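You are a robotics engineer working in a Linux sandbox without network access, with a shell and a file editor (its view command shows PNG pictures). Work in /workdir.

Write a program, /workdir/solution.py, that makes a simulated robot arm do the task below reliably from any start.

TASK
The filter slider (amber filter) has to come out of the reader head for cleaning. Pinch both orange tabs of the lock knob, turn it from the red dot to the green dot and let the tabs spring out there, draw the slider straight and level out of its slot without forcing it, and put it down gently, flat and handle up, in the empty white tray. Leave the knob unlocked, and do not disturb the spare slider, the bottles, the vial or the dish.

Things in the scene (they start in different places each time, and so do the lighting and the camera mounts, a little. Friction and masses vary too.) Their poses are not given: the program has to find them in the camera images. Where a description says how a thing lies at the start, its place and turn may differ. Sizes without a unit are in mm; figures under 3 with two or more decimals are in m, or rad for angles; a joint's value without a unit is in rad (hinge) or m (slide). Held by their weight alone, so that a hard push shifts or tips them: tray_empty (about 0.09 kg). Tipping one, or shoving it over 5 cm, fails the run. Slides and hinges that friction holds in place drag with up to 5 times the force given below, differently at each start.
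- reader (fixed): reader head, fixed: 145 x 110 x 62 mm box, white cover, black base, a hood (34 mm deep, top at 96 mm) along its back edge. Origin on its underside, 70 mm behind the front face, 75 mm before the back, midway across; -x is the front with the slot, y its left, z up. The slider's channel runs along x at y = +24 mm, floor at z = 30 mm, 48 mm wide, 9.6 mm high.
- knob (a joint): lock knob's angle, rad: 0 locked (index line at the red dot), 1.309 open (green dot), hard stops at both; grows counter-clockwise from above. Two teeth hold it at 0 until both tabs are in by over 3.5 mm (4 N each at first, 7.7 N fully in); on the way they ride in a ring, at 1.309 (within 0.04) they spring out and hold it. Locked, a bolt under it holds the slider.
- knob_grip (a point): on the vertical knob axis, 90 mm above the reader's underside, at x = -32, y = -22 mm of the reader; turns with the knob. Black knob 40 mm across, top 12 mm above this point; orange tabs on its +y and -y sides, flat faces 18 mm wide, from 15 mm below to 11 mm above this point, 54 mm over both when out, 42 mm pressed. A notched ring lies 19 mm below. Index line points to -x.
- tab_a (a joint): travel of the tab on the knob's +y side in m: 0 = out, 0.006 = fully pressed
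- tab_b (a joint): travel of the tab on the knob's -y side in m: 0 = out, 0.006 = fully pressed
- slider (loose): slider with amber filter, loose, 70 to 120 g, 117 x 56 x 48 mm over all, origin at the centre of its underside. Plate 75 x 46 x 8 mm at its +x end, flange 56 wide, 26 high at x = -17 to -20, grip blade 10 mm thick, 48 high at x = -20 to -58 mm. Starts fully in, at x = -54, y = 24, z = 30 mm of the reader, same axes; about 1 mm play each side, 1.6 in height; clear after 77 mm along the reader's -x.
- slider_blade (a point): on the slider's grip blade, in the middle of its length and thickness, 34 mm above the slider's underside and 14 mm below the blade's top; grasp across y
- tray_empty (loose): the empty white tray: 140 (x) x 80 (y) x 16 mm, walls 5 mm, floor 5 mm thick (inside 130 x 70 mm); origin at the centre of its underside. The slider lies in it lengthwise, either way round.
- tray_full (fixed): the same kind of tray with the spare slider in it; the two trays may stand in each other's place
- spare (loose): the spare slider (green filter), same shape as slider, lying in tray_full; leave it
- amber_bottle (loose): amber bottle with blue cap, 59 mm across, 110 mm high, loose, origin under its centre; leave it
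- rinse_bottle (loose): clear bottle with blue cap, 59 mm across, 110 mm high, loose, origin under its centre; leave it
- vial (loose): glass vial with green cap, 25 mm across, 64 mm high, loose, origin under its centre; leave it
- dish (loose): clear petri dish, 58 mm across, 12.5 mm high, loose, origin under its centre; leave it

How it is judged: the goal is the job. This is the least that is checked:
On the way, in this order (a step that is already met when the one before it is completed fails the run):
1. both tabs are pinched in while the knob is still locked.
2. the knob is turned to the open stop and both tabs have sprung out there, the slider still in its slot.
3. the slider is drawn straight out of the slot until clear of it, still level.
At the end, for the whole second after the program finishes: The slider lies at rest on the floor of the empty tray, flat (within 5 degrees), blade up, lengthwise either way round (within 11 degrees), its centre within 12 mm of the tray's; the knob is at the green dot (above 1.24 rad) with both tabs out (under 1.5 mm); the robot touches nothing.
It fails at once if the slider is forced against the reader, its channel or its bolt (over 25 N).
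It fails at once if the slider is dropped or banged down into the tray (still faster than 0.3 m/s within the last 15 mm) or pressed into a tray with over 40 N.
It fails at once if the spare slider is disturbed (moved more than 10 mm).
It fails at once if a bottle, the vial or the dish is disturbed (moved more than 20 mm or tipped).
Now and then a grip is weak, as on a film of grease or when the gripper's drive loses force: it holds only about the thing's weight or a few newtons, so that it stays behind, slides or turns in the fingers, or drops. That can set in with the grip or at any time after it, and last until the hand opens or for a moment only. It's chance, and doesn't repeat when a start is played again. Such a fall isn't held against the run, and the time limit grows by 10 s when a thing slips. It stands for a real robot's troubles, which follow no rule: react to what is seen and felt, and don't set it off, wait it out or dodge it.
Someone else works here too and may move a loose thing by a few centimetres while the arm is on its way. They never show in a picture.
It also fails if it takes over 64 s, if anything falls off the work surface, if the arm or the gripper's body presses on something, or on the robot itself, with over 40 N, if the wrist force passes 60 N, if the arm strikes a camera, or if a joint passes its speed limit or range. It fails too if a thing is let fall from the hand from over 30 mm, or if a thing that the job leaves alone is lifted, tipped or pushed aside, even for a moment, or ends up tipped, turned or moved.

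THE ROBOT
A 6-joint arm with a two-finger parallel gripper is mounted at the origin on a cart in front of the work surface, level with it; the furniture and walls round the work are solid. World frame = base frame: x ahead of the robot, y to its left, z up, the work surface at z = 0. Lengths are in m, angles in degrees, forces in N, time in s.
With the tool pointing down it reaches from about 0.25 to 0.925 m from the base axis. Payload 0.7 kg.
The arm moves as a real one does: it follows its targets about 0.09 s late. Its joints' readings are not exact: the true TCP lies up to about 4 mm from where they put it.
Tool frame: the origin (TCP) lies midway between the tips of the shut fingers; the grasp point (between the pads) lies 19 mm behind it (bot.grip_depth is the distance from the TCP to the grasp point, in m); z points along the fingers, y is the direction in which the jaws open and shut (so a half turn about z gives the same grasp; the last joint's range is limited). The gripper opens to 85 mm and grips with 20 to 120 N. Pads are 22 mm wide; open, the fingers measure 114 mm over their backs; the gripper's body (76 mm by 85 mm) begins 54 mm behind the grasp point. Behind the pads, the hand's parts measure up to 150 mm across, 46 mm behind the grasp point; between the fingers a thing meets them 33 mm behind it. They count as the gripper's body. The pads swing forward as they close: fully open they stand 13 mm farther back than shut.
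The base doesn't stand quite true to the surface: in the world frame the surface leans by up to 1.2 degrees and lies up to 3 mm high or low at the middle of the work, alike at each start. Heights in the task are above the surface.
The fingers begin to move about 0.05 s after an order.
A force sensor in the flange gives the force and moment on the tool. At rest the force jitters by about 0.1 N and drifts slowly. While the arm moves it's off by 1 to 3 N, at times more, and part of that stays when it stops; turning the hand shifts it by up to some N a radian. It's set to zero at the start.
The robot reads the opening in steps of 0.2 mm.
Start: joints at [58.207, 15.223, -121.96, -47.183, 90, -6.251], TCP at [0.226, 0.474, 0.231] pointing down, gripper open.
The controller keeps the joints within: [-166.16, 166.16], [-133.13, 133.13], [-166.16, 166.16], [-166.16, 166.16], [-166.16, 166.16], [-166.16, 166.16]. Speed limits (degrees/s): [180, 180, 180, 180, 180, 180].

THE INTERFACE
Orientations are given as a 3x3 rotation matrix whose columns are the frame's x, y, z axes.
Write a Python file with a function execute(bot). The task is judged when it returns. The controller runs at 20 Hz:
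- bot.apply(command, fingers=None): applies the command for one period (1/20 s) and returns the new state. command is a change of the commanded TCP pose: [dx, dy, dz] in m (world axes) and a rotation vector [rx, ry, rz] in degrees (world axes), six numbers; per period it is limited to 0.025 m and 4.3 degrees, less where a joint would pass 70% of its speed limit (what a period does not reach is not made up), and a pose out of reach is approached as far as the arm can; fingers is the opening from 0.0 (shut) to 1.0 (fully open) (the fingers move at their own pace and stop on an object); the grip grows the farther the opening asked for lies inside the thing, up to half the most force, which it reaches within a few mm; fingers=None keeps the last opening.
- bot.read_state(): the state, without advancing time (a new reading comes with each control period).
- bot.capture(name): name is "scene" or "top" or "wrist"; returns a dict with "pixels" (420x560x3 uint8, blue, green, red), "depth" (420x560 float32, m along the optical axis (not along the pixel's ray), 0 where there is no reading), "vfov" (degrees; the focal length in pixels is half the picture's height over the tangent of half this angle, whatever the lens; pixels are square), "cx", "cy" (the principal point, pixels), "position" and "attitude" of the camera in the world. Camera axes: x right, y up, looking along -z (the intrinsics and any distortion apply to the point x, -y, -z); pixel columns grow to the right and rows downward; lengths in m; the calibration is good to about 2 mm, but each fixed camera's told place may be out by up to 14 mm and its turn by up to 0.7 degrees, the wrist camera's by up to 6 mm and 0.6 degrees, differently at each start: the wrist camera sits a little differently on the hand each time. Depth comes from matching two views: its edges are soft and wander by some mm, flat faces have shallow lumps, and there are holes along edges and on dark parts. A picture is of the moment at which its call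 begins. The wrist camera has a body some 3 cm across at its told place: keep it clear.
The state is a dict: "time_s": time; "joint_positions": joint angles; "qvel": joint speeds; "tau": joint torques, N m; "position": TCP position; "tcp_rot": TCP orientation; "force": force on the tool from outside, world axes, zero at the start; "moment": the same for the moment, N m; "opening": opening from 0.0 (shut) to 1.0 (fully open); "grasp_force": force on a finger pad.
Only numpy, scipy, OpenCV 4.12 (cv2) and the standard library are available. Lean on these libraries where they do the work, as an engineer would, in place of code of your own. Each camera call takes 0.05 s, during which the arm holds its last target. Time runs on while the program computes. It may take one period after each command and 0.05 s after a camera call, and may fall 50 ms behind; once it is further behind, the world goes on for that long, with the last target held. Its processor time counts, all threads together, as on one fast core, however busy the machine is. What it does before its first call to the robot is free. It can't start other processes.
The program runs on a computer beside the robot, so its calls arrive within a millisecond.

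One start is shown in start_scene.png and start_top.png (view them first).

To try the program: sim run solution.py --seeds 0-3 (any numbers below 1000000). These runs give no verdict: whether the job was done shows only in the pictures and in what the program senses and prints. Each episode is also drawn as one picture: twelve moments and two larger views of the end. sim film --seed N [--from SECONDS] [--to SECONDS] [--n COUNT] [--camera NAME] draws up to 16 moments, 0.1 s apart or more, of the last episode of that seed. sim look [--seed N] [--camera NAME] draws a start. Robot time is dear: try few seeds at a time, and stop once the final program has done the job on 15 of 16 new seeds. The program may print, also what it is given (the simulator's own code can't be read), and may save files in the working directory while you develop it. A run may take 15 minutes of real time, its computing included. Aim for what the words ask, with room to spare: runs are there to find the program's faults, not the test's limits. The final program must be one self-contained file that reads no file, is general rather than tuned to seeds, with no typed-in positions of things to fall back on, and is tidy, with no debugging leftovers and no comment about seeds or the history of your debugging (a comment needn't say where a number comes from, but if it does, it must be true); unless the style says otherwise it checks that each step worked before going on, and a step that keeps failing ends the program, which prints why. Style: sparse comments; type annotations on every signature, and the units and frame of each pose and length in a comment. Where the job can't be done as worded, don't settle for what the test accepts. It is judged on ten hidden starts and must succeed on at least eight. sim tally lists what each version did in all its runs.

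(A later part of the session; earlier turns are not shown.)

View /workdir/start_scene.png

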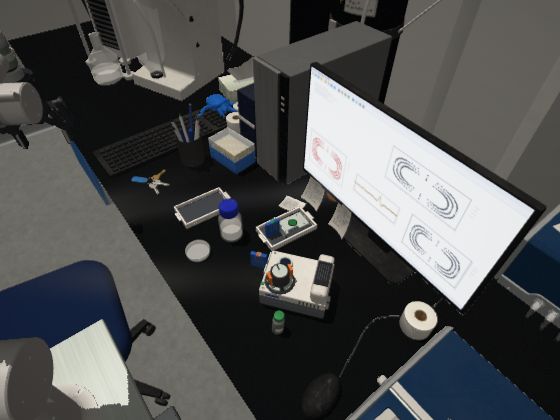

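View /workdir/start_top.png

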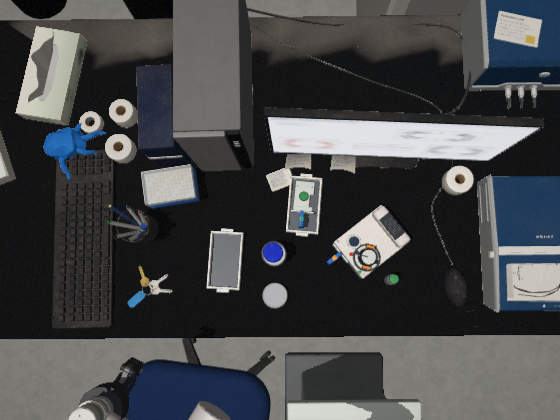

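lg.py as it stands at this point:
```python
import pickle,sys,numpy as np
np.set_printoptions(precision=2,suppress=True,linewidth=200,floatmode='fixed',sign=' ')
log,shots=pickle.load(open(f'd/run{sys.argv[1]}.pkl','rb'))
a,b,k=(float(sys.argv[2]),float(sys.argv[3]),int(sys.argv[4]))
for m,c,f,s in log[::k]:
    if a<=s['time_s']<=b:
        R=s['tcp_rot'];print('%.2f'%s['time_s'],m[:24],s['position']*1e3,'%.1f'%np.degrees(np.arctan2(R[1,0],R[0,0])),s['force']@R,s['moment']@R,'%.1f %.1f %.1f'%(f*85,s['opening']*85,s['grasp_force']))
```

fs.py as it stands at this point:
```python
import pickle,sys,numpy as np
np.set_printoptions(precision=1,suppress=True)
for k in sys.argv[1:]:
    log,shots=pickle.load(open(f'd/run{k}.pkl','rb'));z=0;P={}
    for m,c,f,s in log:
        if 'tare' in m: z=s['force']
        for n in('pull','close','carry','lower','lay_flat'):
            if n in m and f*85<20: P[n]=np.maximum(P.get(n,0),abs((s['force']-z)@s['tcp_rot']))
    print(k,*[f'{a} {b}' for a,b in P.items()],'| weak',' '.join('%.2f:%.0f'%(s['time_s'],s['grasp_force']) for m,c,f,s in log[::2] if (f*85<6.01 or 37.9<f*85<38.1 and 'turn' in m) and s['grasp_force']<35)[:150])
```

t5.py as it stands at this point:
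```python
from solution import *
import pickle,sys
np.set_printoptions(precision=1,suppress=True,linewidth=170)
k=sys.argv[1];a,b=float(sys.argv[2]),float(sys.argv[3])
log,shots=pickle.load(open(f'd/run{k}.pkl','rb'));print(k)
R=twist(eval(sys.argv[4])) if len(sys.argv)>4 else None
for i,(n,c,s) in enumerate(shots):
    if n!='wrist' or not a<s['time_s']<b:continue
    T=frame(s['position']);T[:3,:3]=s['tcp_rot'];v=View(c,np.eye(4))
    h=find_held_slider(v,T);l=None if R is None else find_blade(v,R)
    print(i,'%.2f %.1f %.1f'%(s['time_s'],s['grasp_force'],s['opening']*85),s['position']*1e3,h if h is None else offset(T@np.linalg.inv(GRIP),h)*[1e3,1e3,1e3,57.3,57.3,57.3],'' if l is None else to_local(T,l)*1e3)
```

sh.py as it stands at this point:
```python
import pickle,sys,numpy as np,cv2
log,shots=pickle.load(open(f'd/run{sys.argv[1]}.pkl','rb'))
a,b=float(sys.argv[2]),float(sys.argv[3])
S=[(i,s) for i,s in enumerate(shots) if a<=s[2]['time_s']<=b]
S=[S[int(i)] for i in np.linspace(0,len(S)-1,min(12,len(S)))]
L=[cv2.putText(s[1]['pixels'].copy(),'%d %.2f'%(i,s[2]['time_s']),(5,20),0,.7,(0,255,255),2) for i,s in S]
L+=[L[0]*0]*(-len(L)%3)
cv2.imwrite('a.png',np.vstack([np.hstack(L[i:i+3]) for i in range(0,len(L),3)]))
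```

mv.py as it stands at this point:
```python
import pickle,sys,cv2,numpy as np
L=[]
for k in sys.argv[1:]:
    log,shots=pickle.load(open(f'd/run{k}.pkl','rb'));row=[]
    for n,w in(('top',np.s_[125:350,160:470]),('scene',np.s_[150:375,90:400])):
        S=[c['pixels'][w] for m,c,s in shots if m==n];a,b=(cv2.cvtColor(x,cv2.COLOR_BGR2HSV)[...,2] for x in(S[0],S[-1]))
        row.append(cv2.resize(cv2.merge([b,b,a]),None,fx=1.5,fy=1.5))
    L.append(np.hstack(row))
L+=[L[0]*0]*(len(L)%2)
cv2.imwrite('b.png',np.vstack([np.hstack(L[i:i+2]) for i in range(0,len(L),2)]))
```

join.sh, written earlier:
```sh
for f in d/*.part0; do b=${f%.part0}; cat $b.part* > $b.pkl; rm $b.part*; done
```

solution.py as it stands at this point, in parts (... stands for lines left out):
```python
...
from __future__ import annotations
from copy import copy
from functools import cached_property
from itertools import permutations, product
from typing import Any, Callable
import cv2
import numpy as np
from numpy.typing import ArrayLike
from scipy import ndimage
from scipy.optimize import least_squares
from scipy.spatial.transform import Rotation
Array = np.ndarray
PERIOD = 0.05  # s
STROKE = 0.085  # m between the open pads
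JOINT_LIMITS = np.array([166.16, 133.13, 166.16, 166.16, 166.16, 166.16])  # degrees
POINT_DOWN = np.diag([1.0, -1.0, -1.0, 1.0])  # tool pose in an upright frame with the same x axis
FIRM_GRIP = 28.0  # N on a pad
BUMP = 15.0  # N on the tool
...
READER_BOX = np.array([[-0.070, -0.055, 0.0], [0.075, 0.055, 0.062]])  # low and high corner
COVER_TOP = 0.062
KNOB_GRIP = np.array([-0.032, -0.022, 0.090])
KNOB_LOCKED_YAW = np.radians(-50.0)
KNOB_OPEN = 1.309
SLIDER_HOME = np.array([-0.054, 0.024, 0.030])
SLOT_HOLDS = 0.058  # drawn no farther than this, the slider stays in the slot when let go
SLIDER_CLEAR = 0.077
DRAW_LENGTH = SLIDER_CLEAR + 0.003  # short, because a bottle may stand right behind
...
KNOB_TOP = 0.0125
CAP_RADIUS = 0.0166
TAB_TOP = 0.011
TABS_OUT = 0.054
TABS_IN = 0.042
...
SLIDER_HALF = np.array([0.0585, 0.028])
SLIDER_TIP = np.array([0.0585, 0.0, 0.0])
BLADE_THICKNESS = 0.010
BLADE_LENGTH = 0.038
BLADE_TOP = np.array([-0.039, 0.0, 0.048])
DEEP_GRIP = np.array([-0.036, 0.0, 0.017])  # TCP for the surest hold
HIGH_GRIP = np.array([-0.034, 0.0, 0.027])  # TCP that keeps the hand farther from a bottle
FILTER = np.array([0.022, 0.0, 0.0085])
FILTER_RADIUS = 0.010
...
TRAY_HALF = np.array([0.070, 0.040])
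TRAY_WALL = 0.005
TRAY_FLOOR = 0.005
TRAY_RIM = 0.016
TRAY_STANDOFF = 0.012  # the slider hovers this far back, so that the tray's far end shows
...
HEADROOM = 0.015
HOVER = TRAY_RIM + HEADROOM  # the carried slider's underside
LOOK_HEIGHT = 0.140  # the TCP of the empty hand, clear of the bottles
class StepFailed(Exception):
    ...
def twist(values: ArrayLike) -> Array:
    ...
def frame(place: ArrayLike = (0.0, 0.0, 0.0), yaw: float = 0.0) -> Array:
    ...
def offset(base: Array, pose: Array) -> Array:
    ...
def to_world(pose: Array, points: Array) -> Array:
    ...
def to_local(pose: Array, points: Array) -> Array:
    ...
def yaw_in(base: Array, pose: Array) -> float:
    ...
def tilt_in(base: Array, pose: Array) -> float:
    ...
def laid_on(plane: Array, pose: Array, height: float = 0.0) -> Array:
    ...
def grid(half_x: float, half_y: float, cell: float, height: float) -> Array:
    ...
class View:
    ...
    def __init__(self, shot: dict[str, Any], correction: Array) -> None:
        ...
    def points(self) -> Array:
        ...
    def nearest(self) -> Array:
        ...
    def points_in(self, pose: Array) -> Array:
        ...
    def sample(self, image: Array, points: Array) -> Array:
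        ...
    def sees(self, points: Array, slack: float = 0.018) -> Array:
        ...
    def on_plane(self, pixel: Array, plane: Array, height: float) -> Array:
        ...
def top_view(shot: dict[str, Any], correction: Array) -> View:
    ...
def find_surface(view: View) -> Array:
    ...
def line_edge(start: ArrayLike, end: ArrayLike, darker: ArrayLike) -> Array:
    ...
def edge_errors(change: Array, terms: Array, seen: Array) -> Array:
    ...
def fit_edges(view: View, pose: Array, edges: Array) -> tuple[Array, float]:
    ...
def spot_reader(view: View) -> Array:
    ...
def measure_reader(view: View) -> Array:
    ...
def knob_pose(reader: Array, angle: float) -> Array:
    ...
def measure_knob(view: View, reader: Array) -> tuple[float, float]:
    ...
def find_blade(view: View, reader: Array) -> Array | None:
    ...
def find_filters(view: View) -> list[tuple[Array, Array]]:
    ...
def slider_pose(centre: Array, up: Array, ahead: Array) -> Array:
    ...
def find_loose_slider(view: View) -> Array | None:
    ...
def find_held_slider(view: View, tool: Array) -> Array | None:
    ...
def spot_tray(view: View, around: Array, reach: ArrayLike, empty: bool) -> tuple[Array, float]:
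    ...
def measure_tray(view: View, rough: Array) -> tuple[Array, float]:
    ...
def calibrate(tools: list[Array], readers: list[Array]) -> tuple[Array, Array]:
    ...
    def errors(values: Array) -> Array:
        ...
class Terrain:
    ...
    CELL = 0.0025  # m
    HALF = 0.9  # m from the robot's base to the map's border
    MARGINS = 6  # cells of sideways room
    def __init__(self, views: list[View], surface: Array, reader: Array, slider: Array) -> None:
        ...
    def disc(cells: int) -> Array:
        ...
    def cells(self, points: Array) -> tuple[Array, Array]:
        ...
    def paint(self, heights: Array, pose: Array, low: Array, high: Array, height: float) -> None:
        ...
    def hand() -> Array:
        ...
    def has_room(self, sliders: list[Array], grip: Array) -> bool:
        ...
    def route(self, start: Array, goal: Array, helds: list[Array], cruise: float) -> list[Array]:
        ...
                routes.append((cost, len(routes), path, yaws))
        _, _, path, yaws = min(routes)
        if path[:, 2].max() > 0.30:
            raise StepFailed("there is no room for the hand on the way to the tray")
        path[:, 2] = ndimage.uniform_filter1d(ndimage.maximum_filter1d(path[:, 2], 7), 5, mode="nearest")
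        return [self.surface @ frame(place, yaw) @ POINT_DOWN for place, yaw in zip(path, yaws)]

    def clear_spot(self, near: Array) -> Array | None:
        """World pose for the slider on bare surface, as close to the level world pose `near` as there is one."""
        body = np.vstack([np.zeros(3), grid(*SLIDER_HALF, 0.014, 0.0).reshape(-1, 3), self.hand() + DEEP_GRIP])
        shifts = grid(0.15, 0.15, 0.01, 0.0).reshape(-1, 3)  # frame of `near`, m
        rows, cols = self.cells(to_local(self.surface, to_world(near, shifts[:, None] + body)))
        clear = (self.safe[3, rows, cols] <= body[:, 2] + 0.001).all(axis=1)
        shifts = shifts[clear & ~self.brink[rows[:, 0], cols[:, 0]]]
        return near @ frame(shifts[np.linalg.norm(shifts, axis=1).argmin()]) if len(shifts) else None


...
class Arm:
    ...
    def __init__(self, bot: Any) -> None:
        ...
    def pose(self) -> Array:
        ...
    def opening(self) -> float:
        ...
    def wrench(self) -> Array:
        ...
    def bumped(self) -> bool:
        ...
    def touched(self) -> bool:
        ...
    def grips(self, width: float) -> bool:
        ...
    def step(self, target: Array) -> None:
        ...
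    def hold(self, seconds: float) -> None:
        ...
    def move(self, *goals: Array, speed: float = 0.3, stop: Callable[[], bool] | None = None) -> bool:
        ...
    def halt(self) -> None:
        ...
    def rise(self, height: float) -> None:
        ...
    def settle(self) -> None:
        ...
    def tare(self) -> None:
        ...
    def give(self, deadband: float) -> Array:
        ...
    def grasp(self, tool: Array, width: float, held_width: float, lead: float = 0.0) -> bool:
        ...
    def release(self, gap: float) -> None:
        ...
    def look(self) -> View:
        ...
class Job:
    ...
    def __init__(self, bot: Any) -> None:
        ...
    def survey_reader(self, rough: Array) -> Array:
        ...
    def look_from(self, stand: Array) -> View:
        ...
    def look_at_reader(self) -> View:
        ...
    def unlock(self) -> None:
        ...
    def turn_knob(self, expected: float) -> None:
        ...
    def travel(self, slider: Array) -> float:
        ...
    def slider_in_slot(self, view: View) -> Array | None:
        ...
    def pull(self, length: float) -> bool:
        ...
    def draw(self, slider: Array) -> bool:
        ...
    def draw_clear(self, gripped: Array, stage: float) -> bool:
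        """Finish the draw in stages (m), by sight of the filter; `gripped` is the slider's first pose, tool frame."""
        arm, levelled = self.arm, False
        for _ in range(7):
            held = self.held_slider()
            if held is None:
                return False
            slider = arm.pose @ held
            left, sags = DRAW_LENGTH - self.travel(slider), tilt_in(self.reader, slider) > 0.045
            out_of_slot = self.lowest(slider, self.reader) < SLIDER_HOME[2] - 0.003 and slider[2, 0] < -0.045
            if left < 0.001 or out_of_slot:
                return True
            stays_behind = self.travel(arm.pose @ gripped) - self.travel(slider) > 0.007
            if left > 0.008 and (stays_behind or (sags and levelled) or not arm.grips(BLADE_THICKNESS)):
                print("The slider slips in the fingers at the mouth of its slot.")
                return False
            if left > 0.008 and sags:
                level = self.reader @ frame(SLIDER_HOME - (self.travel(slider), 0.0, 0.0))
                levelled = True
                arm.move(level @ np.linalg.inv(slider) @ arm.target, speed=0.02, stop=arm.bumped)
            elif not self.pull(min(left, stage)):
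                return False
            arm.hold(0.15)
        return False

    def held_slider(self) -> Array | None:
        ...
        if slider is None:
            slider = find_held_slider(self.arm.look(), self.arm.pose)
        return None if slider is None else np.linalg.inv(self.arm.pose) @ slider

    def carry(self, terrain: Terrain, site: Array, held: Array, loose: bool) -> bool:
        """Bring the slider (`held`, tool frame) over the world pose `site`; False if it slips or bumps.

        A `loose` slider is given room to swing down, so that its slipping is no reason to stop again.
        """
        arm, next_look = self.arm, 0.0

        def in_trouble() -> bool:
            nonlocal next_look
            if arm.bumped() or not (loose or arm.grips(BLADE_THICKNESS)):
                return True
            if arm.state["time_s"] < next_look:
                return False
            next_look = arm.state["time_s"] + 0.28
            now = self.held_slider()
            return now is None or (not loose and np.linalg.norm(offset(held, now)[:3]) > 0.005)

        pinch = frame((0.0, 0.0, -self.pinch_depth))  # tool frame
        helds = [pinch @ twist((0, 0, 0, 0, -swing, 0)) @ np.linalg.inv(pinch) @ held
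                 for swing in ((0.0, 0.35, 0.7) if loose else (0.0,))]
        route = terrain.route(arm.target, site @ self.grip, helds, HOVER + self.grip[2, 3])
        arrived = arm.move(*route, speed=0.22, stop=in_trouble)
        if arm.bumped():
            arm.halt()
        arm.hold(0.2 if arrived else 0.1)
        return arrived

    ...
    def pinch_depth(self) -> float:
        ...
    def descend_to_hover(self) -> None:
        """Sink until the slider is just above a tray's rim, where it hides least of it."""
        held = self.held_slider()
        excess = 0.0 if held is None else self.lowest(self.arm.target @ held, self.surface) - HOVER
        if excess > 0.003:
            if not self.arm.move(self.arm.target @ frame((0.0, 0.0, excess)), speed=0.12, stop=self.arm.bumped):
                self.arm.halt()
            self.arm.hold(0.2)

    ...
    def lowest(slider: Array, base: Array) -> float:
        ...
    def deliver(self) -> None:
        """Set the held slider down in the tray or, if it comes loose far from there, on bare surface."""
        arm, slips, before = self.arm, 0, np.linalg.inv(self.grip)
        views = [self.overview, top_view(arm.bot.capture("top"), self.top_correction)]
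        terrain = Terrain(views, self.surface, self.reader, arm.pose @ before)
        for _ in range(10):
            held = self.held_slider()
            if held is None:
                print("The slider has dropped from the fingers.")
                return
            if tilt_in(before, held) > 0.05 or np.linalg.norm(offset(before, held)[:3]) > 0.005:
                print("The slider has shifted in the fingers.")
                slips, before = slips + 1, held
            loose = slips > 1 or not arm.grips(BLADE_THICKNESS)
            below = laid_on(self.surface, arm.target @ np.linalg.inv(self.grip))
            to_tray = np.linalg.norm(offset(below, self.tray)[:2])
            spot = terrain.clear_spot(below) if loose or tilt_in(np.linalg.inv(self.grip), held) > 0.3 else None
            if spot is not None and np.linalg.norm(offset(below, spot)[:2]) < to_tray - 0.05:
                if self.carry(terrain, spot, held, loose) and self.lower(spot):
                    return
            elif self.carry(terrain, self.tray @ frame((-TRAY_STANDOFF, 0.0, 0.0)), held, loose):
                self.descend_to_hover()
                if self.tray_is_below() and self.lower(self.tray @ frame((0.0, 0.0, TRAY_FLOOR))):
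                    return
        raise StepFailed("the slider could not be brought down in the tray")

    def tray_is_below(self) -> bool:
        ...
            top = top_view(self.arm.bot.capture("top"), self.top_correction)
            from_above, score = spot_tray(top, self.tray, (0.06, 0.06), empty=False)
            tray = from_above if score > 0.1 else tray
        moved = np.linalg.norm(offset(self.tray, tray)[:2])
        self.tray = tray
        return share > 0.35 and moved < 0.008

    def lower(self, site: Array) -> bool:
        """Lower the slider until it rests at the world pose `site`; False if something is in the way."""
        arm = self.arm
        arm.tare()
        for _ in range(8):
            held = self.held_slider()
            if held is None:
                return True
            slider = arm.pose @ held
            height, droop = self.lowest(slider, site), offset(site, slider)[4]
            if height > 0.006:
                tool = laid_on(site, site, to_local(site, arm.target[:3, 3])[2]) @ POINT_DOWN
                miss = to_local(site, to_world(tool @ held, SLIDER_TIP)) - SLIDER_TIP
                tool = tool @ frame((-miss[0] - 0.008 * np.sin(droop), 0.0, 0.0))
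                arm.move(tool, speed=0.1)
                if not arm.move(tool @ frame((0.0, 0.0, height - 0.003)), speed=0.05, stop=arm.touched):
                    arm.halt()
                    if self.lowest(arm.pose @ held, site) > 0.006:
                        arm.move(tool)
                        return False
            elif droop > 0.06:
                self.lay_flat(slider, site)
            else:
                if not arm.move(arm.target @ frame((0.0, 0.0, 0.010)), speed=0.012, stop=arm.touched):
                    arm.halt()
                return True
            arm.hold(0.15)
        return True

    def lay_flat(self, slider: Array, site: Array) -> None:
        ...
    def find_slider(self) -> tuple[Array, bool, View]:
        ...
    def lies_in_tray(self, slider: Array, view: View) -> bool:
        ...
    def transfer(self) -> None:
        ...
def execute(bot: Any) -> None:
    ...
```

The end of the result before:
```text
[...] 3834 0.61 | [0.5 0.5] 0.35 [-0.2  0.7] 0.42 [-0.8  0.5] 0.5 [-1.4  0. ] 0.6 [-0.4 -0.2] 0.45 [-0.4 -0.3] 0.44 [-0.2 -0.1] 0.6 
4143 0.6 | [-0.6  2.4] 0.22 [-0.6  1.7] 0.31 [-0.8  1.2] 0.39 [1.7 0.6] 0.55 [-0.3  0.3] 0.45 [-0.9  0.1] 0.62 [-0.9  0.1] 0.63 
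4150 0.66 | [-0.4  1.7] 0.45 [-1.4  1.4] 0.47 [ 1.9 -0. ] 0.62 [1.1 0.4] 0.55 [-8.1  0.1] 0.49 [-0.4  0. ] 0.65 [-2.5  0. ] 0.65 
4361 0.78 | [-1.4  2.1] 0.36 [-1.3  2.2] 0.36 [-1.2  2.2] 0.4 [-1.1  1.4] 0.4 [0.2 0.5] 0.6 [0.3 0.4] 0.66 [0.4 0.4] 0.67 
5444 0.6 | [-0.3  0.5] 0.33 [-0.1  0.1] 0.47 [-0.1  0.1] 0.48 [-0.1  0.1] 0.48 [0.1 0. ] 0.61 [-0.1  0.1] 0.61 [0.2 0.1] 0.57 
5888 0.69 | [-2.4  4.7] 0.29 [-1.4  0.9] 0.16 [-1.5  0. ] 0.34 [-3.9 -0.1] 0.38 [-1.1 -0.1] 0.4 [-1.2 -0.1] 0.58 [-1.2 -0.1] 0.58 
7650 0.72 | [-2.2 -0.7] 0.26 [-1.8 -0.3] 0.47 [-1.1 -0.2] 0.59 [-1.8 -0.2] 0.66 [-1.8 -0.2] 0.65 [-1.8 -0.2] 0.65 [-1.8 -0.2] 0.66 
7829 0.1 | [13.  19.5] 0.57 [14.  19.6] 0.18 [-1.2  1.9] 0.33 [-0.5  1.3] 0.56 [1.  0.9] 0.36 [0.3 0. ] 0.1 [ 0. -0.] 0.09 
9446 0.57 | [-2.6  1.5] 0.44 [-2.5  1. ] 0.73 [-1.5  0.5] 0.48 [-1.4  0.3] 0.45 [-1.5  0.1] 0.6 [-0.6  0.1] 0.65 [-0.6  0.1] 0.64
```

```bash
cd /workdir; mk(){ (cat solution.py dbg.py h.py; sed "s/CASES/$1/" inj.py) > dev.py; }
mk "{'2034':('carry',30,9.85,9999,0),'4150':('draw_clear',12,9.85,9999,1),'0915':('carry',22,9.85,8,0),'2836':('carry',14,9.85,9999,1),'5888':('carry',25,9.85,9999,0),'6802':('lower',8,9.9,9999,0)}"; sim run dev.py --seeds 3,19,23,15,22,16 | grep -v "calibrate\|drawn\|knob \["; sh join.sh
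```

```text
seed 3: ran (44.63 s, 0.62 s of it while the program computed)
  peaks (forces smoothed over 0.04 s; joint_speed as a share of its limit): {'wrist_N': 16.07, 'joint_speed': 0.42}; upsets: ['tray_empty was moved 25 mm at 1.0 s']
  printed:
    INJECT ('carry', 30, 9.85, 9999, 0) 24.8583
       measure_tray (array([-0.0143,  0.0208, -0.0007, -0.0014,  0.0003,  0.0222]), 0.45)
       final [-0.1555 -0.1046 -0.0007 -0.005   0.001  -0.5982]
       measure_tray (array([ 0.0025, -0.0004,  0.0001,  0.0001,  0.0005, -0.0078]), 0.48)
       measure_tray (array([-0.0004,  0.0002, -0.0001, -0.0001, -0.0003,  0.0056]), 0.72)
       final [ 0.001  -0.0007  0.0044 -0.0033  0.0031  0.0099]
    Done: the knob is latched open and the slider lies in the tray.
    log 2034
seed 19: ran (32.3 s, 0.55 s of it while the program computed)
  peaks (forces smoothed over 0.04 s; joint_speed as a share of its limit): {'wrist_N': 26.09, 'joint_speed': 0.41}
  printed:
    INJECT ('draw_clear', 12, 9.85, 9999, 1) 22.7167
       measure_tray (array([ 0.0017, -0.0004,  0.0004, -0.0003,  0.0004,  0.0008]), 0.57)
       measure_tray (array([ 0.0001, -0.0001, -0.0005, -0.0001, -0.0004,  0.0057]), 0.78)
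       final [ 0.0009 -0.      0.0044 -0.0063  0.0014  0.0036]
    Done: the knob is latched open and the slider lies in the tray.
    log 4150
seed 23: ran (34.52 s, 0.67 s of it while the program computed)
  peaks (forces smoothed over 0.04 s; joint_speed as a share of its limit): {'wrist_N': 21.28, 'joint_speed': 0.41}; upsets: ['tray_empty was moved 27 mm at 1.5 s']
  printed:
    INJECT ('carry', 22, 9.85, 8, 0) 24.375
       measure_tray (array([ 0.0176,  0.0203, -0.0002, -0.0005,  0.0011,  0.0075]), 0.54)
       measure_tray (array([ 0.0026,  0.    , -0.    , -0.0003, -0.0004, -0.0028]), 0.59)
       measure_tray (array([-0.001 ,  0.0009, -0.0001, -0.    , -0.0002,  0.0017]), 0.64)
       final [ 0.0016 -0.001   0.0044  0.0003  0.0004  0.0002]
    Done: the knob is latched open and the slider lies in the tray.
    log 0915
seed 15: ran (32.02 s, 0.57 s of it while the program computed)
  peaks (forces smoothed over 0.04 s; joint_speed as a share of its limit): {'wrist_N': 14.96, 'joint_speed': 0.41}
  printed:
    INJECT ('carry', 14, 9.85, 9999, 1) 24.1
       measure_tray (array([ 0.0008,  0.0013, -0.0001, -0.0008,  0.0009, -0.0152]), 0.72)
       measure_tray (array([-0.0006,  0.0003, -0.0004, -0.0001, -0.0002,  0.0022]), 0.72)
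       final [ 0.0016 -0.0001  0.0044 -0.0006 -0.0008  0.0054]
    Done: the knob is latched open and the slider lies in the tray.
    log 2836
seed 22: ran (46.35 s, 0.7 s of it while the program computed)
  peaks (forces smoothed over 0.04 s; joint_speed as a share of its limit): {'wrist_N': 18.98, 'joint_speed': 0.44}
  printed:
    INJECT ('carry', 25, 9.85, 9999, 0) 24.725
       measure_tray (array([-0.0073,  0.002 , -0.0002, -0.0006,  0.0001,  0.0131]), 0.77)
       final [-0.0049 -0.21   -0.0006 -0.0013 -0.0006 -0.538 ]
       measure_tray (array([ 0.005 , -0.001 ,  0.0001, -0.0006,  0.0004,  0.001 ]), 0.6)
       measure_tray (array([-0.0015,  0.0004, -0.0004, -0.0001,  0.    ,  0.0063]), 0.72)
       final [ 0.0019 -0.0003  0.0045 -0.0019 -0.0016  0.0055]
    Done: the knob is latched open and the slider lies in the tray.
    log 5888
seed 16: ran (32.7 s, 0.65 s of it while the program computed)
  peaks (forces smoothed over 0.04 s; joint_speed as a share of its limit): {'wrist_N': 19.73, 'joint_speed': 0.42}; upsets: ['tray_empty was moved 20 mm at 1.2 s']
  printed:
       measure_tray (array([ 0.0163, -0.0077,  0.0006, -0.0003,  0.0005, -0.0135]), 0.42)
       measure_tray (array([ 0.0011, -0.0001, -0.    , -0.    ,  0.0001, -0.0017]), 0.6)
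    INJECT ('lower', 8, 9.9, 9999, 0) 26.9333
       measure_tray (array([-0.0003,  0.0001, -0.0009, -0.0004, -0.0004,  0.0023]), 0.81)
       final [ 0.0014  0.      0.0045 -0.0005  0.0002  0.0017]
    Done: the knob is latched open and the slider lies in the tray.
    log 6802
6 run
```

```bash
cd /workdir; python3 lg.py 4150 12.9 14 1;  mk(){ (cat solution.py dbg.py h.py; sed "s/CASES/$1/" inj.py) > dev.py; }
mk "{'4150':('draw_clear',14,9.955,9999,1),'0915':('carry',22,9.96,7,0),'2836':('carry',14,9.96,9999,1),'5888':('carry',25,9.945,9999,0)}"; sim run dev.py --seeds 19,23,15,22 | grep -v "calibrate\|drawn\|knob \["; sh join.sh; python3 fs.py 4150 0915 2836 5888
```

```text
12.92 step<turn_knob<unlock [ 563.48   25.03   84.29] -30.6 [-1.71 -2.36  6.35] [ 0.73 -0.32  0.15] 38.0 39.0 45.9
12.97 step<turn_knob<unlock [ 563.49   25.04   84.30] -30.3 [-1.93 -2.81  7.07] [ 0.70 -0.40  0.15] 38.0 39.0 45.9
13.02 step<turn_knob<unlock [ 563.50   25.09   84.31] -30.0 [-1.33  0.93  8.22] [ 0.23 -0.27  0.14] 38.0 39.0 45.8
13.07 step<turn_knob<unlock [ 563.51   25.13   84.32] -29.8 [-1.26  2.21  8.16] [-0.17 -0.25  0.26] 38.0 39.0 45.7
13.12 step<turn_knob<unlock [ 563.50   25.16   84.33] -29.5 [-1.34  3.43  8.48] [-0.38 -0.32  0.45] 38.0 39.0 45.7
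13.17 step<hold<turn_knob [ 563.49   25.17   84.34] -29.3 [-0.35  3.83  8.48] [-0.48 -0.24  0.59] 38.0 39.0 45.7
13.22 step<hold<turn_knob [ 563.48   25.20   84.35] -29.1 [ 0.41  4.66  8.91] [-0.60 -0.17  0.68] 38.0 39.0 45.6
13.27 step<release<unlock [ 563.51   25.21   84.37] -29.1 [-0.88  5.99 10.13] [-0.87 -0.35  0.71] 38.5 39.0 45.6
13.32 step<release<unlock [ 563.50   25.22   84.37] -29.0 [-0.92  5.96 10.47] [-0.89 -0.33  0.72] 39.0 39.0 45.6
13.37 step<release<unlock [ 563.49   25.22   84.33] -29.0 [  0.97   5.20  13.81] [-0.72  0.02  0.65] 39.5 39.2 39.1
13.42 step<release<unlock [ 563.46   25.23   84.26] -29.0 [  3.59   3.84  19.94] [-0.45  0.51  0.58] 40.0 39.7 29.4
13.47 step<release<unlock [ 563.40   25.24   84.18] -29.0 [  5.37   2.34  26.04] [-0.25  0.83  0.57] 40.5 40.2 21.1
13.52 step<release<unlock [ 563.37   25.24   84.16] -29.0 [  4.67   3.39  26.68] [-0.45  0.69  0.45] 41.0 40.6 14.2
13.57 step<release<unlock [ 563.41   25.38   84.25] -28.9 [  1.67   6.78  18.43] [-1.01  0.15  0.23] 41.5 41.1 10.5
13.62 step<release<unlock [ 563.56   25.60   84.36] -28.9 [  0.82   5.93  21.94] [-0.90 -0.03  0.20] 42.0 41.6 9.9
13.67 step<release<unlock [ 563.76   25.79   84.52] -28.9 [-1.21  7.10 19.96] [-1.07 -0.36  0.16] 42.5 42.0 10.1
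13.72 step<release<unlock [ 563.90   25.96   84.63] -28.8 [-1.70  6.41 20.06] [-0.89 -0.47  0.16] 43.0 42.5 9.3
13.77 step<release<unlock [ 564.11   26.08   84.68] -28.8 [-3.54  6.51 17.32] [-0.98 -0.80  0.14] 43.5 43.0 9.2
13.82 step<release<unlock [ 564.24   26.23   84.57] -28.8 [-4.77  5.92 16.05] [-0.89 -0.96  0.15] 44.0 43.5 8.7
13.87 step<release<unlock [ 564.37   26.40   84.47] -28.8 [-5.27  5.64 14.29] [-0.85 -1.12  0.15] 47.0 43.9 8.3
13.92 step<release<unlock [ 565.13   26.63   84.97] -28.8 [-4.19  3.09 11.16] [-0.47 -0.97  0.10] 50.0 47.0 5.7
13.97 step<release<unlock [ 565.81   26.53   85.54] -28.8 [-2.43  7.33  5.38] [-1.05 -0.63  0.10] 53.0 49.8 3.1
seed 19: ran (32.77 s, 0.52 s of it while the program computed)
  peaks (forces smoothed over 0.04 s; joint_speed as a share of its limit): {'wrist_N': 27.41, 'joint_speed': 0.41}
  printed:
    The fingers have no firm hold.
    INJECT ('draw_clear', 14, 9.955, 9999, 1) 24.7833
    The slider has shifted in the fingers.
    The slider has shifted in the fingers.
    The slider has dropped from the fingers.
    Stopped: the slider is lost from sight or lies on its side.
    log 4150
seed 23: ran (43.07 s, 0.72 s of it while the program computed)
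  peaks (forces smoothed over 0.04 s; joint_speed as a share of its limit): {'wrist_N': 21.68, 'joint_speed': 0.43}; upsets: ['tray_empty was moved 27 mm at 1.5 s']
  printed:
    INJECT ('carry', 22, 9.96, 7, 0) 24.4167
    The slider has shifted in the fingers.
    The slider has dropped from the fingers.
       measure_tray (array([ 0.0133,  0.0295, -0.0002, -0.0007,  0.0005,  0.1609]), 0.08)
       final [-0.103  -0.0771 -0.0006 -0.0046 -0.0015  0.3747]
       measure_tray (array([ 0.0176,  0.0202, -0.0001, -0.0008,  0.0006,  0.0072]), 0.52)
       measure_tray (array([ 0.0026,  0.0001, -0.    ,  0.0001, -0.0001, -0.0042]), 0.6)
       measure_tray (array([-0.0007,  0.0008, -0.0001,  0.    ,  0.    ,  0.003 ]), 0.68)
       final [ 0.0014 -0.001   0.0043  0.0019 -0.003   0.0049]
    Done: the knob is latched open and the slider lies in the tray.
    log 0915
seed 15: ran (40.75 s, 0.6 s of it while the program computed)
  peaks (forces smoothed over 0.04 s; joint_speed as a share of its limit): {'wrist_N': 15.02, 'joint_speed': 0.41}
  printed:
    INJECT ('carry', 14, 9.96, 9999, 1) 24.125
    The slider has shifted in the fingers.
    The slider has dropped from the fingers.
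       measure_tray (array([-0.0016,  0.0021, -0.0004, -0.0006,  0.0006, -0.0135]), 0.91)
       final [-0.0306 -0.0763 -0.0005  0.0014  0.0035 -0.4824]
       measure_tray (array([ 0.002 , -0.0007,  0.0003, -0.0002, -0.    , -0.001 ]), 0.54)
       measure_tray (array([-0.0004,  0.0002, -0.0004, -0.0001,  0.0002,  0.0004]), 0.84)
       final [ 0.0017 -0.0002  0.0044  0.0034 -0.      0.008 ]
    Done: the knob is latched open and the slider lies in the tray.
    log 2836
seed 22: ran (46.41 s, 0.71 s of it while the program computed)
  peaks (forces smoothed over 0.04 s; joint_speed as a share of its limit): {'wrist_N': 20.11, 'joint_speed': 0.44}
  printed:
    INJECT ('carry', 25, 9.945, 9999, 0) 24.7583
    The slider has shifted in the fingers.
       measure_tray (array([-0.0065,  0.0024, -0.0003, -0.001 ,  0.    ,  0.0138]), 0.69)
       final [-0.0375 -0.1936 -0.0006  0.0003 -0.0034 -0.792 ]
    The slider has shifted in the fingers.
       measure_tray (array([ 0.0039, -0.0013,  0.0001, -0.0004,  0.0004, -0.0001]), 0.56)
       measure_tray (array([-0.0005,  0.0004, -0.0003,  0.0001,  0.0001,  0.0046]), 0.67)
       final [ 0.0019 -0.0028  0.0044  0.0018 -0.0044  0.0123]
    Done: the knob is latched open and the slider lies in the tray.
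    log 5888
4 run
4150 pull [2.7 1.1 2.7] carry [2.1 1.5 3.3] | weak 19.43:22 19.53:22
0915 pull [1.5 1.1 1.9] carry [4.3 3.4 4.5] lower [2.1 1.5 8.4] | weak 24.97:0 25.17:0
2836 pull [1.2 1.6 1.2] carry [2.2 2.9 3.6] lower [2.  1.5 6.8] | weak 
5888 pull [1.5 1.4 2.6] carry [2.9 3.1 4.5] lower [1.9 1.3 6.1] lay_flat [2.3 1.3 7.4] | weak 35.77:8
```

```bash
cd /workdir; python3 t5.py 4150 24.5 33; python3 sh.py 4150 24.7 34
```

View /workdir/a.png

```text
4150
Traceback (most recent call last):
  File "/workdir/t5.py", line 11, in <module>
    print(i,'%.2f %.1f %.1f'%(s['time_s'],s['grasp_force'],s['opening']*85),s['position']*1e3,h if h is None else offset(T@np.linalg.inv(GRIP),h)*[1e3,1e3,1e3,57.3,57.3,57.3],'' if l is None else to_local(T,l)*1e3)
                                                                                                                                         ^^^^
NameError: name 'GRIP' is not defined
```

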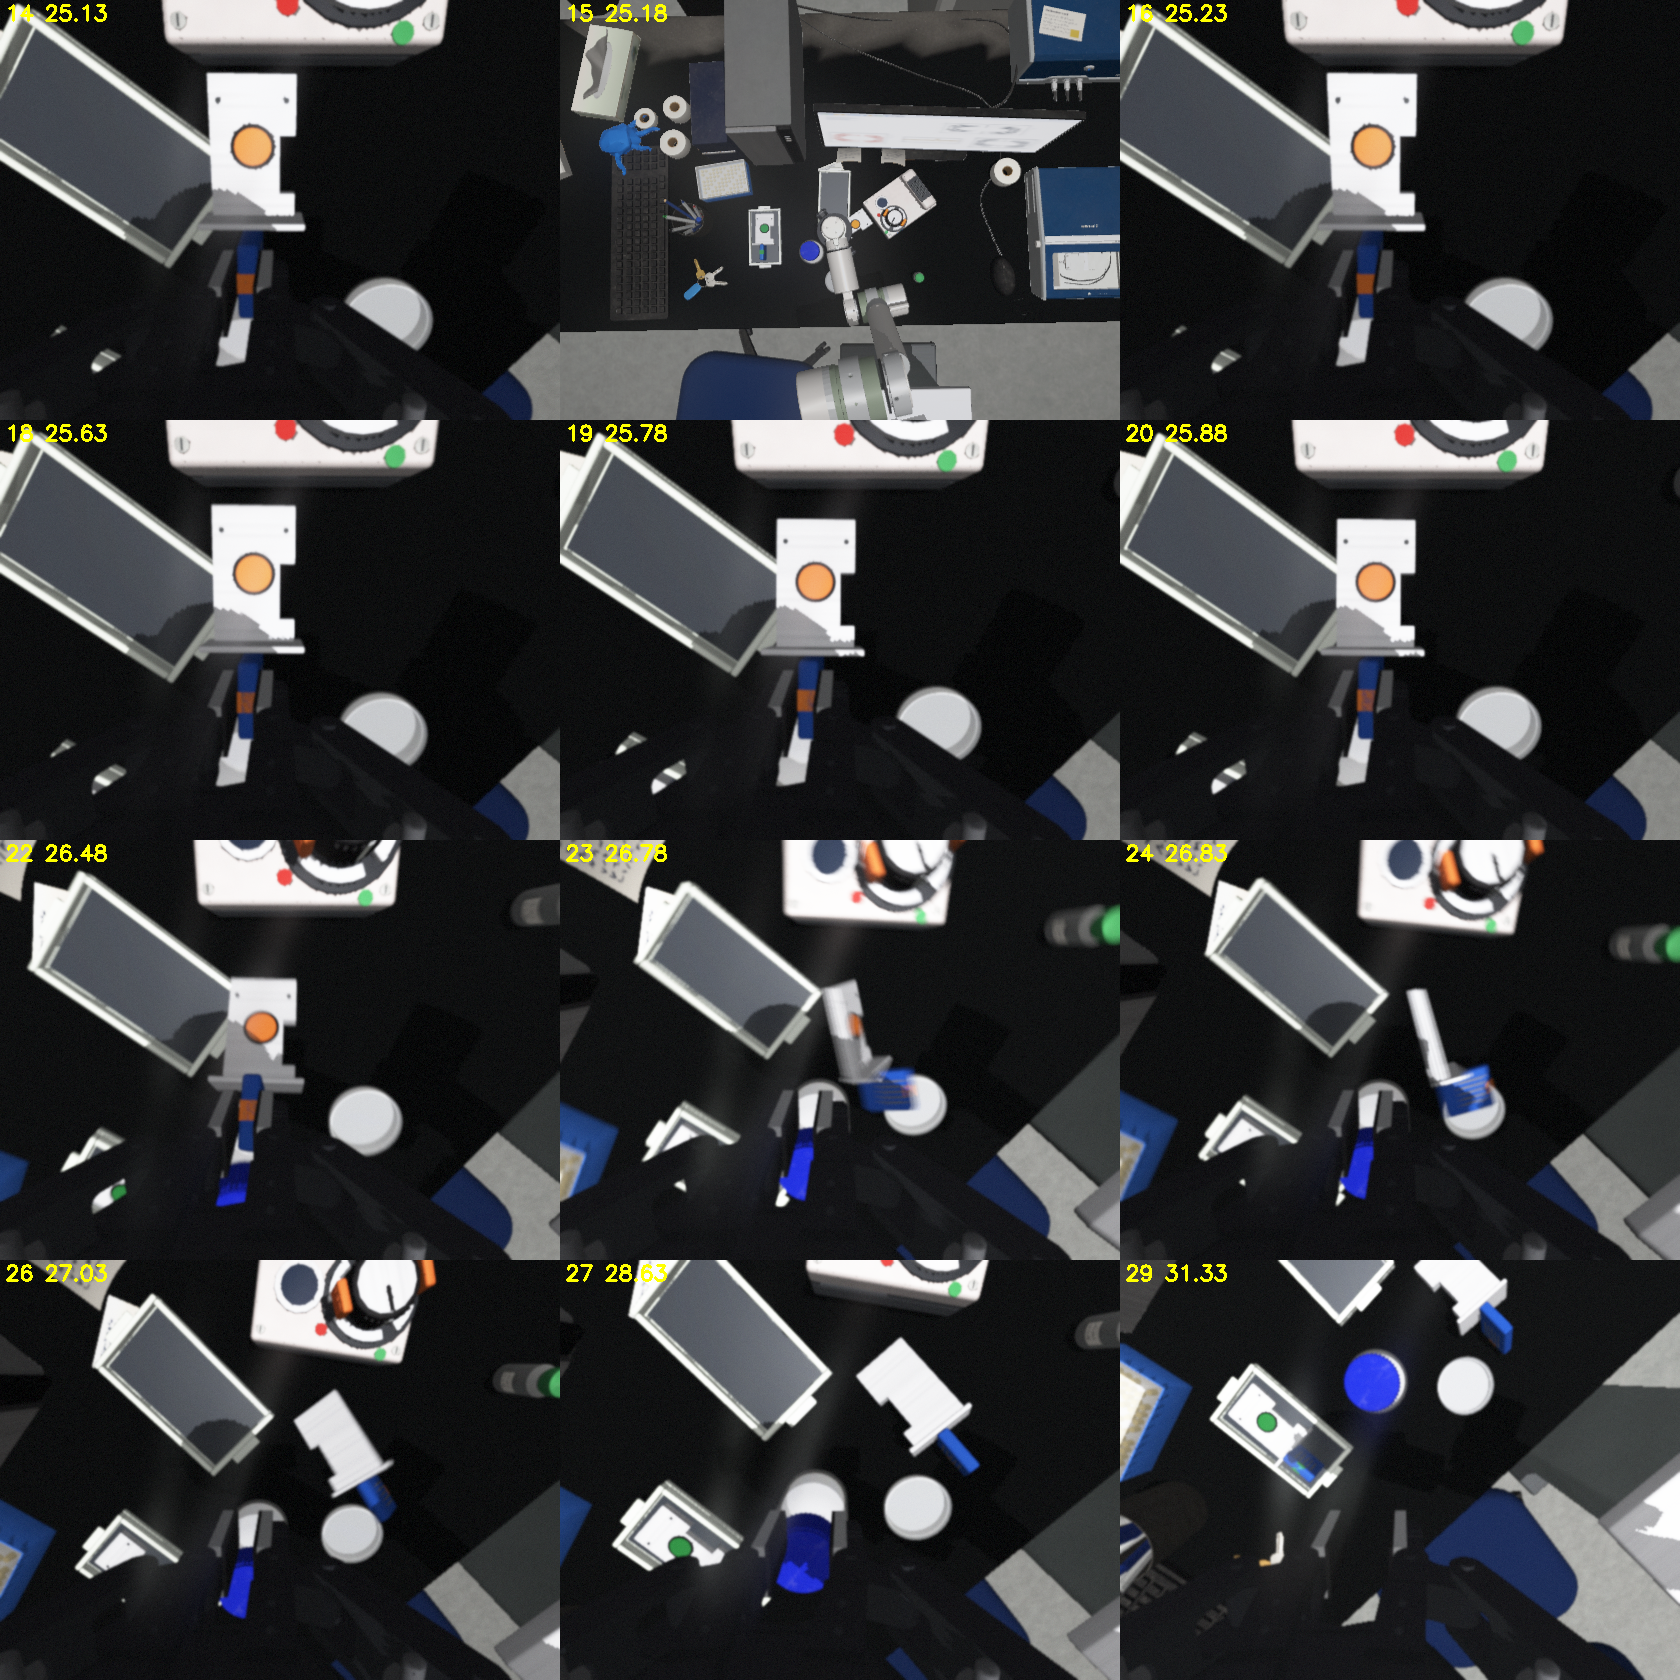

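```bash
cd /workdir; python3 - <<'E'
s=open('solution.py').read()
def rep(a,b):
    global s
    assert s.count(a)==1,(s.count(a),a); s=s.replace(a,b)
def cut(a,b,new):
    global s
    i=s.index(a);j=s.index(b,i);s=s[:i]+new+s[j:]
cut("    def clear_spot","# ------",'''    def resting_spot(self, near: Array, grip: Array) -> Array | None:
        """World pose close to the level world pose `near` at which to put down the slider, held at `grip`.

        `grip` is in the slider frame, m. Tall things rule a spot out; low ones are only worth a short detour.
        """
        sole = grid(*SLIDER_HALF, 0.014, 0.0).reshape(-1, 3)
        body = np.vstack([sole + (0.0, 0.0, HOVER + 0.008), self.hand() + grip])
        shifts = grid(0.15, 0.15, 0.01, 0.0).reshape(-1, 3)  # frame of `near`, m
        rows, cols = self.cells(to_local(self.surface, to_world(near, shifts[:, None] + body)))
        under = self.safe[1, rows, cols]
        allowed = (under <= body[:, 2]).all(axis=1) & ~self.brink[rows, cols][:, len(sole) // 2]
        costs = np.linalg.norm(shifts, axis=1) + 0.04 * np.mean(under[:, :len(sole)] > 0, axis=1)
        return near @ frame(shifts[allowed][costs[allowed].argmin()]) if allowed.any() else None


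''')
cut("            spot = terrain.clear_spot","            elif self.carry(terrain, self.tray",'''            unsafe = loose or tilt_in(np.linalg.inv(self.grip), held) > 0.3
            spot = terrain.resting_spot(below, self.grip[:3, 3]) if unsafe else None
            to_spot = np.inf if spot is None else np.linalg.norm(offset(below, spot)[:2])
            if to_spot < to_tray - 0.04:
                if to_spot < 0.015 or self.carry(terrain, spot, held, loose):
                    arm.move(laid_on(spot, spot @ self.grip, to_local(spot, arm.target[:3, 3])[2]) @ POINT_DOWN)
                    self.descend_to_hover()
                    self.lower(spot, anyhow=True)
                    return
''')
rep("TRAY_FLOOR))):","TRAY_FLOOR)), anyhow=False):")
rep("A `loose` slider is given room to swing down, so that its slipping is no reason to stop again.","A `loose` slider's slipping is no reason to stop again; high up, it is given room to swing down.")
rep('''        helds = [pinch @''','''        high = to_local(self.surface, arm.target[:3, 3])[2] - self.grip[2, 3] > 2 * HOVER
        helds = [pinch @''')
rep("0.7) if loose else","0.7) if loose and high else")
rep('''    def lower(self, site: Array) -> bool:
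        """Lower the slider until it rests at the world pose `site`; False if something is in the way."""
''','''    def lower(self, site: Array, anyhow: bool) -> bool:
        """Lower the slider until it rests at the world pose `site`.

        If something is in the way, the result is False, unless it may rest on that `anyhow`.
        """
''')
rep('''                    if self.lowest(arm.pose @ held, site) > 0.006:
                        arm.move(tool)
                        return False
''','''                    held = self.held_slider()
                    height = 0.0 if held is None else self.lowest(arm.pose @ held, site)
                    if height > 0.006 and not anyhow:
                        return False
                    site = site @ frame((0.0, 0.0, height))
''')
rep("or lies on its side","or has fallen over")
open('solution.py','w').write(s)
E
sed -i 's/^k=sys/GRIP=frame(DEEP_GRIP)@POINT_DOWN\nk=sys/' t5.py
mk(){ (cat solution.py dbg.py h.py; sed "s/CASES/$1/" inj.py) > dev.py; }
mk "{'4150':('draw_clear',14,9.955,9999,1),'7829':('carry',32,9.95,9999,0),'4361':('carry',10,9.955,9999,0),'8120':('carry',28,9.96,6,0)}"; sim run dev.py --seeds 19,9,0,25 | grep -v "calibrate\|drawn\|knob \["; sh join.sh; python3 fs.py 4150 7829 4361 8120; python3 mv.py 4150 7829 4361 8120
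```

View /workdir/b.png

```text
seed 19: ran (30.91 s, 0.46 s of it while the program computed)
  peaks (forces smoothed over 0.04 s; joint_speed as a share of its limit): {'wrist_N': 26.54, 'joint_speed': 0.41}
  printed:
    INJECT ('draw_clear', 14, 9.955, 9999, 1) 22.9333
    The slider has shifted in the fingers.
    The slider has shifted in the fingers.
    The slider has dropped from the fingers.
    Stopped: the slider is lost from sight or has fallen over.
    log 4150
seed 9: ran (43.94 s, 0.74 s of it while the program computed)
  peaks (forces smoothed over 0.04 s; joint_speed as a share of its limit): {'wrist_N': 19.06, 'joint_speed': 0.42}; upsets: ['tray_empty was moved 22 mm at 34.6 s']
  printed:
    INJECT ('carry', 32, 9.95, 9999, 0) 24.975
    The slider has shifted in the fingers.
       measure_tray (array([-0.0403, -0.0627, -0.0004, -0.0012,  0.0009,  1.1086]), 0.0)
       final [-0.1373 -0.1169 -0.0009  0.0031  0.0006  0.3086]
       measure_tray (array([-0.0174, -0.0187,  0.    , -0.0011,  0.0001,  0.0186]), 0.09)
       measure_tray (array([-0.0017, -0.0028,  0.0001, -0.0011,  0.    ,  0.0145]), 0.43)
       measure_tray (array([-0.0005,  0.0007, -0.0005, -0.    , -0.0001,  0.0033]), 0.54)
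       final [ 0.0015  0.0001  0.0044 -0.0003  0.001   0.0056]
    Done: the knob is latched open and the slider lies in the tray.
    log 7829
seed 0: ran (40.71 s, 0.71 s of it while the program computed)
  peaks (forces smoothed over 0.04 s; joint_speed as a share of its limit): {'wrist_N': 18.16, 'joint_speed': 0.41}
  printed:
    INJECT ('carry', 10, 9.955, 9999, 0) 23.65
    The slider has shifted in the fingers.
       measure_tray (array([-0.0134,  0.0173,  0.0002, -0.001 ,  0.0001,  0.3441]), 0.56)
    The slider has shifted in the fingers.
       measure_tray (array([ 0.0004,  0.0006, -0.0002, -0.    ,  0.    ,  0.0017]), 0.49)
       measure_tray (array([-0.0006,  0.0004, -0.0003, -0.    ,  0.0002,  0.0015]), 0.69)
       final [-0.0077 -0.0165  0.0112 -0.2158 -0.0311 -0.2789]
       measure_tray (array([ 0.0012, -0.0009,  0.0007, -0.0002, -0.0004, -0.0021]), 0.68)
       measure_tray (array([-0.0014,  0.0008, -0.0007,  0.0003,  0.0003,  0.0015]), 0.78)
       final [ 0.0024 -0.0006  0.0044 -0.0002 -0.0043  0.0146]
    Done: the knob is latched open and the slider lies in the tray.
    log 4361
seed 25: ran (43.37 s, 0.62 s of it while the program computed)
  peaks (forces smoothed over 0.04 s; joint_speed as a share of its limit): {'wrist_N': 14.84, 'joint_speed': 0.42}
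  printed:
    INJECT ('carry', 28, 9.96, 6, 0) 24.8583
    The slider has shifted in the fingers.
       measure_tray (array([ 0.0001,  0.0005, -0.0006, -0.0009,  0.0008, -0.0115]), 0.88)
       final [-0.0074 -0.111  -0.0005  0.0037  0.002  -0.0477]
       measure_tray (array([ 0.0022, -0.0008,  0.0001, -0.0003,  0.0002, -0.0006]), 0.61)
       measure_tray (array([-0.0005,  0.0005, -0.0002, -0.    ,  0.0002,  0.0018]), 0.8)
       final [ 0.0014 -0.0007  0.0045  0.0021  0.0031  0.0282]
    Done: the knob is latched open and the slider lies in the tray.
    log 8120
4 run
4150 pull [1.4 1.4 2.7] carry [1.5 2.  3.7] | weak 
7829 pull [1.8 1.1 2.8] carry [3.9 3.8 4.5] lower [2.6 1.7 7.9] | weak 
4361 pull [1.5 1.3 2.2] carry [1.8 6.4 3. ] lower [ 3.8  1.2 11.1] | weak 
8120 pull [1.1 1.3 3. ] carry [2.3 3.2 4.2] lower [2.4 2.  9.3] lay_flat [1.9 2.5 6.4] | weak
```

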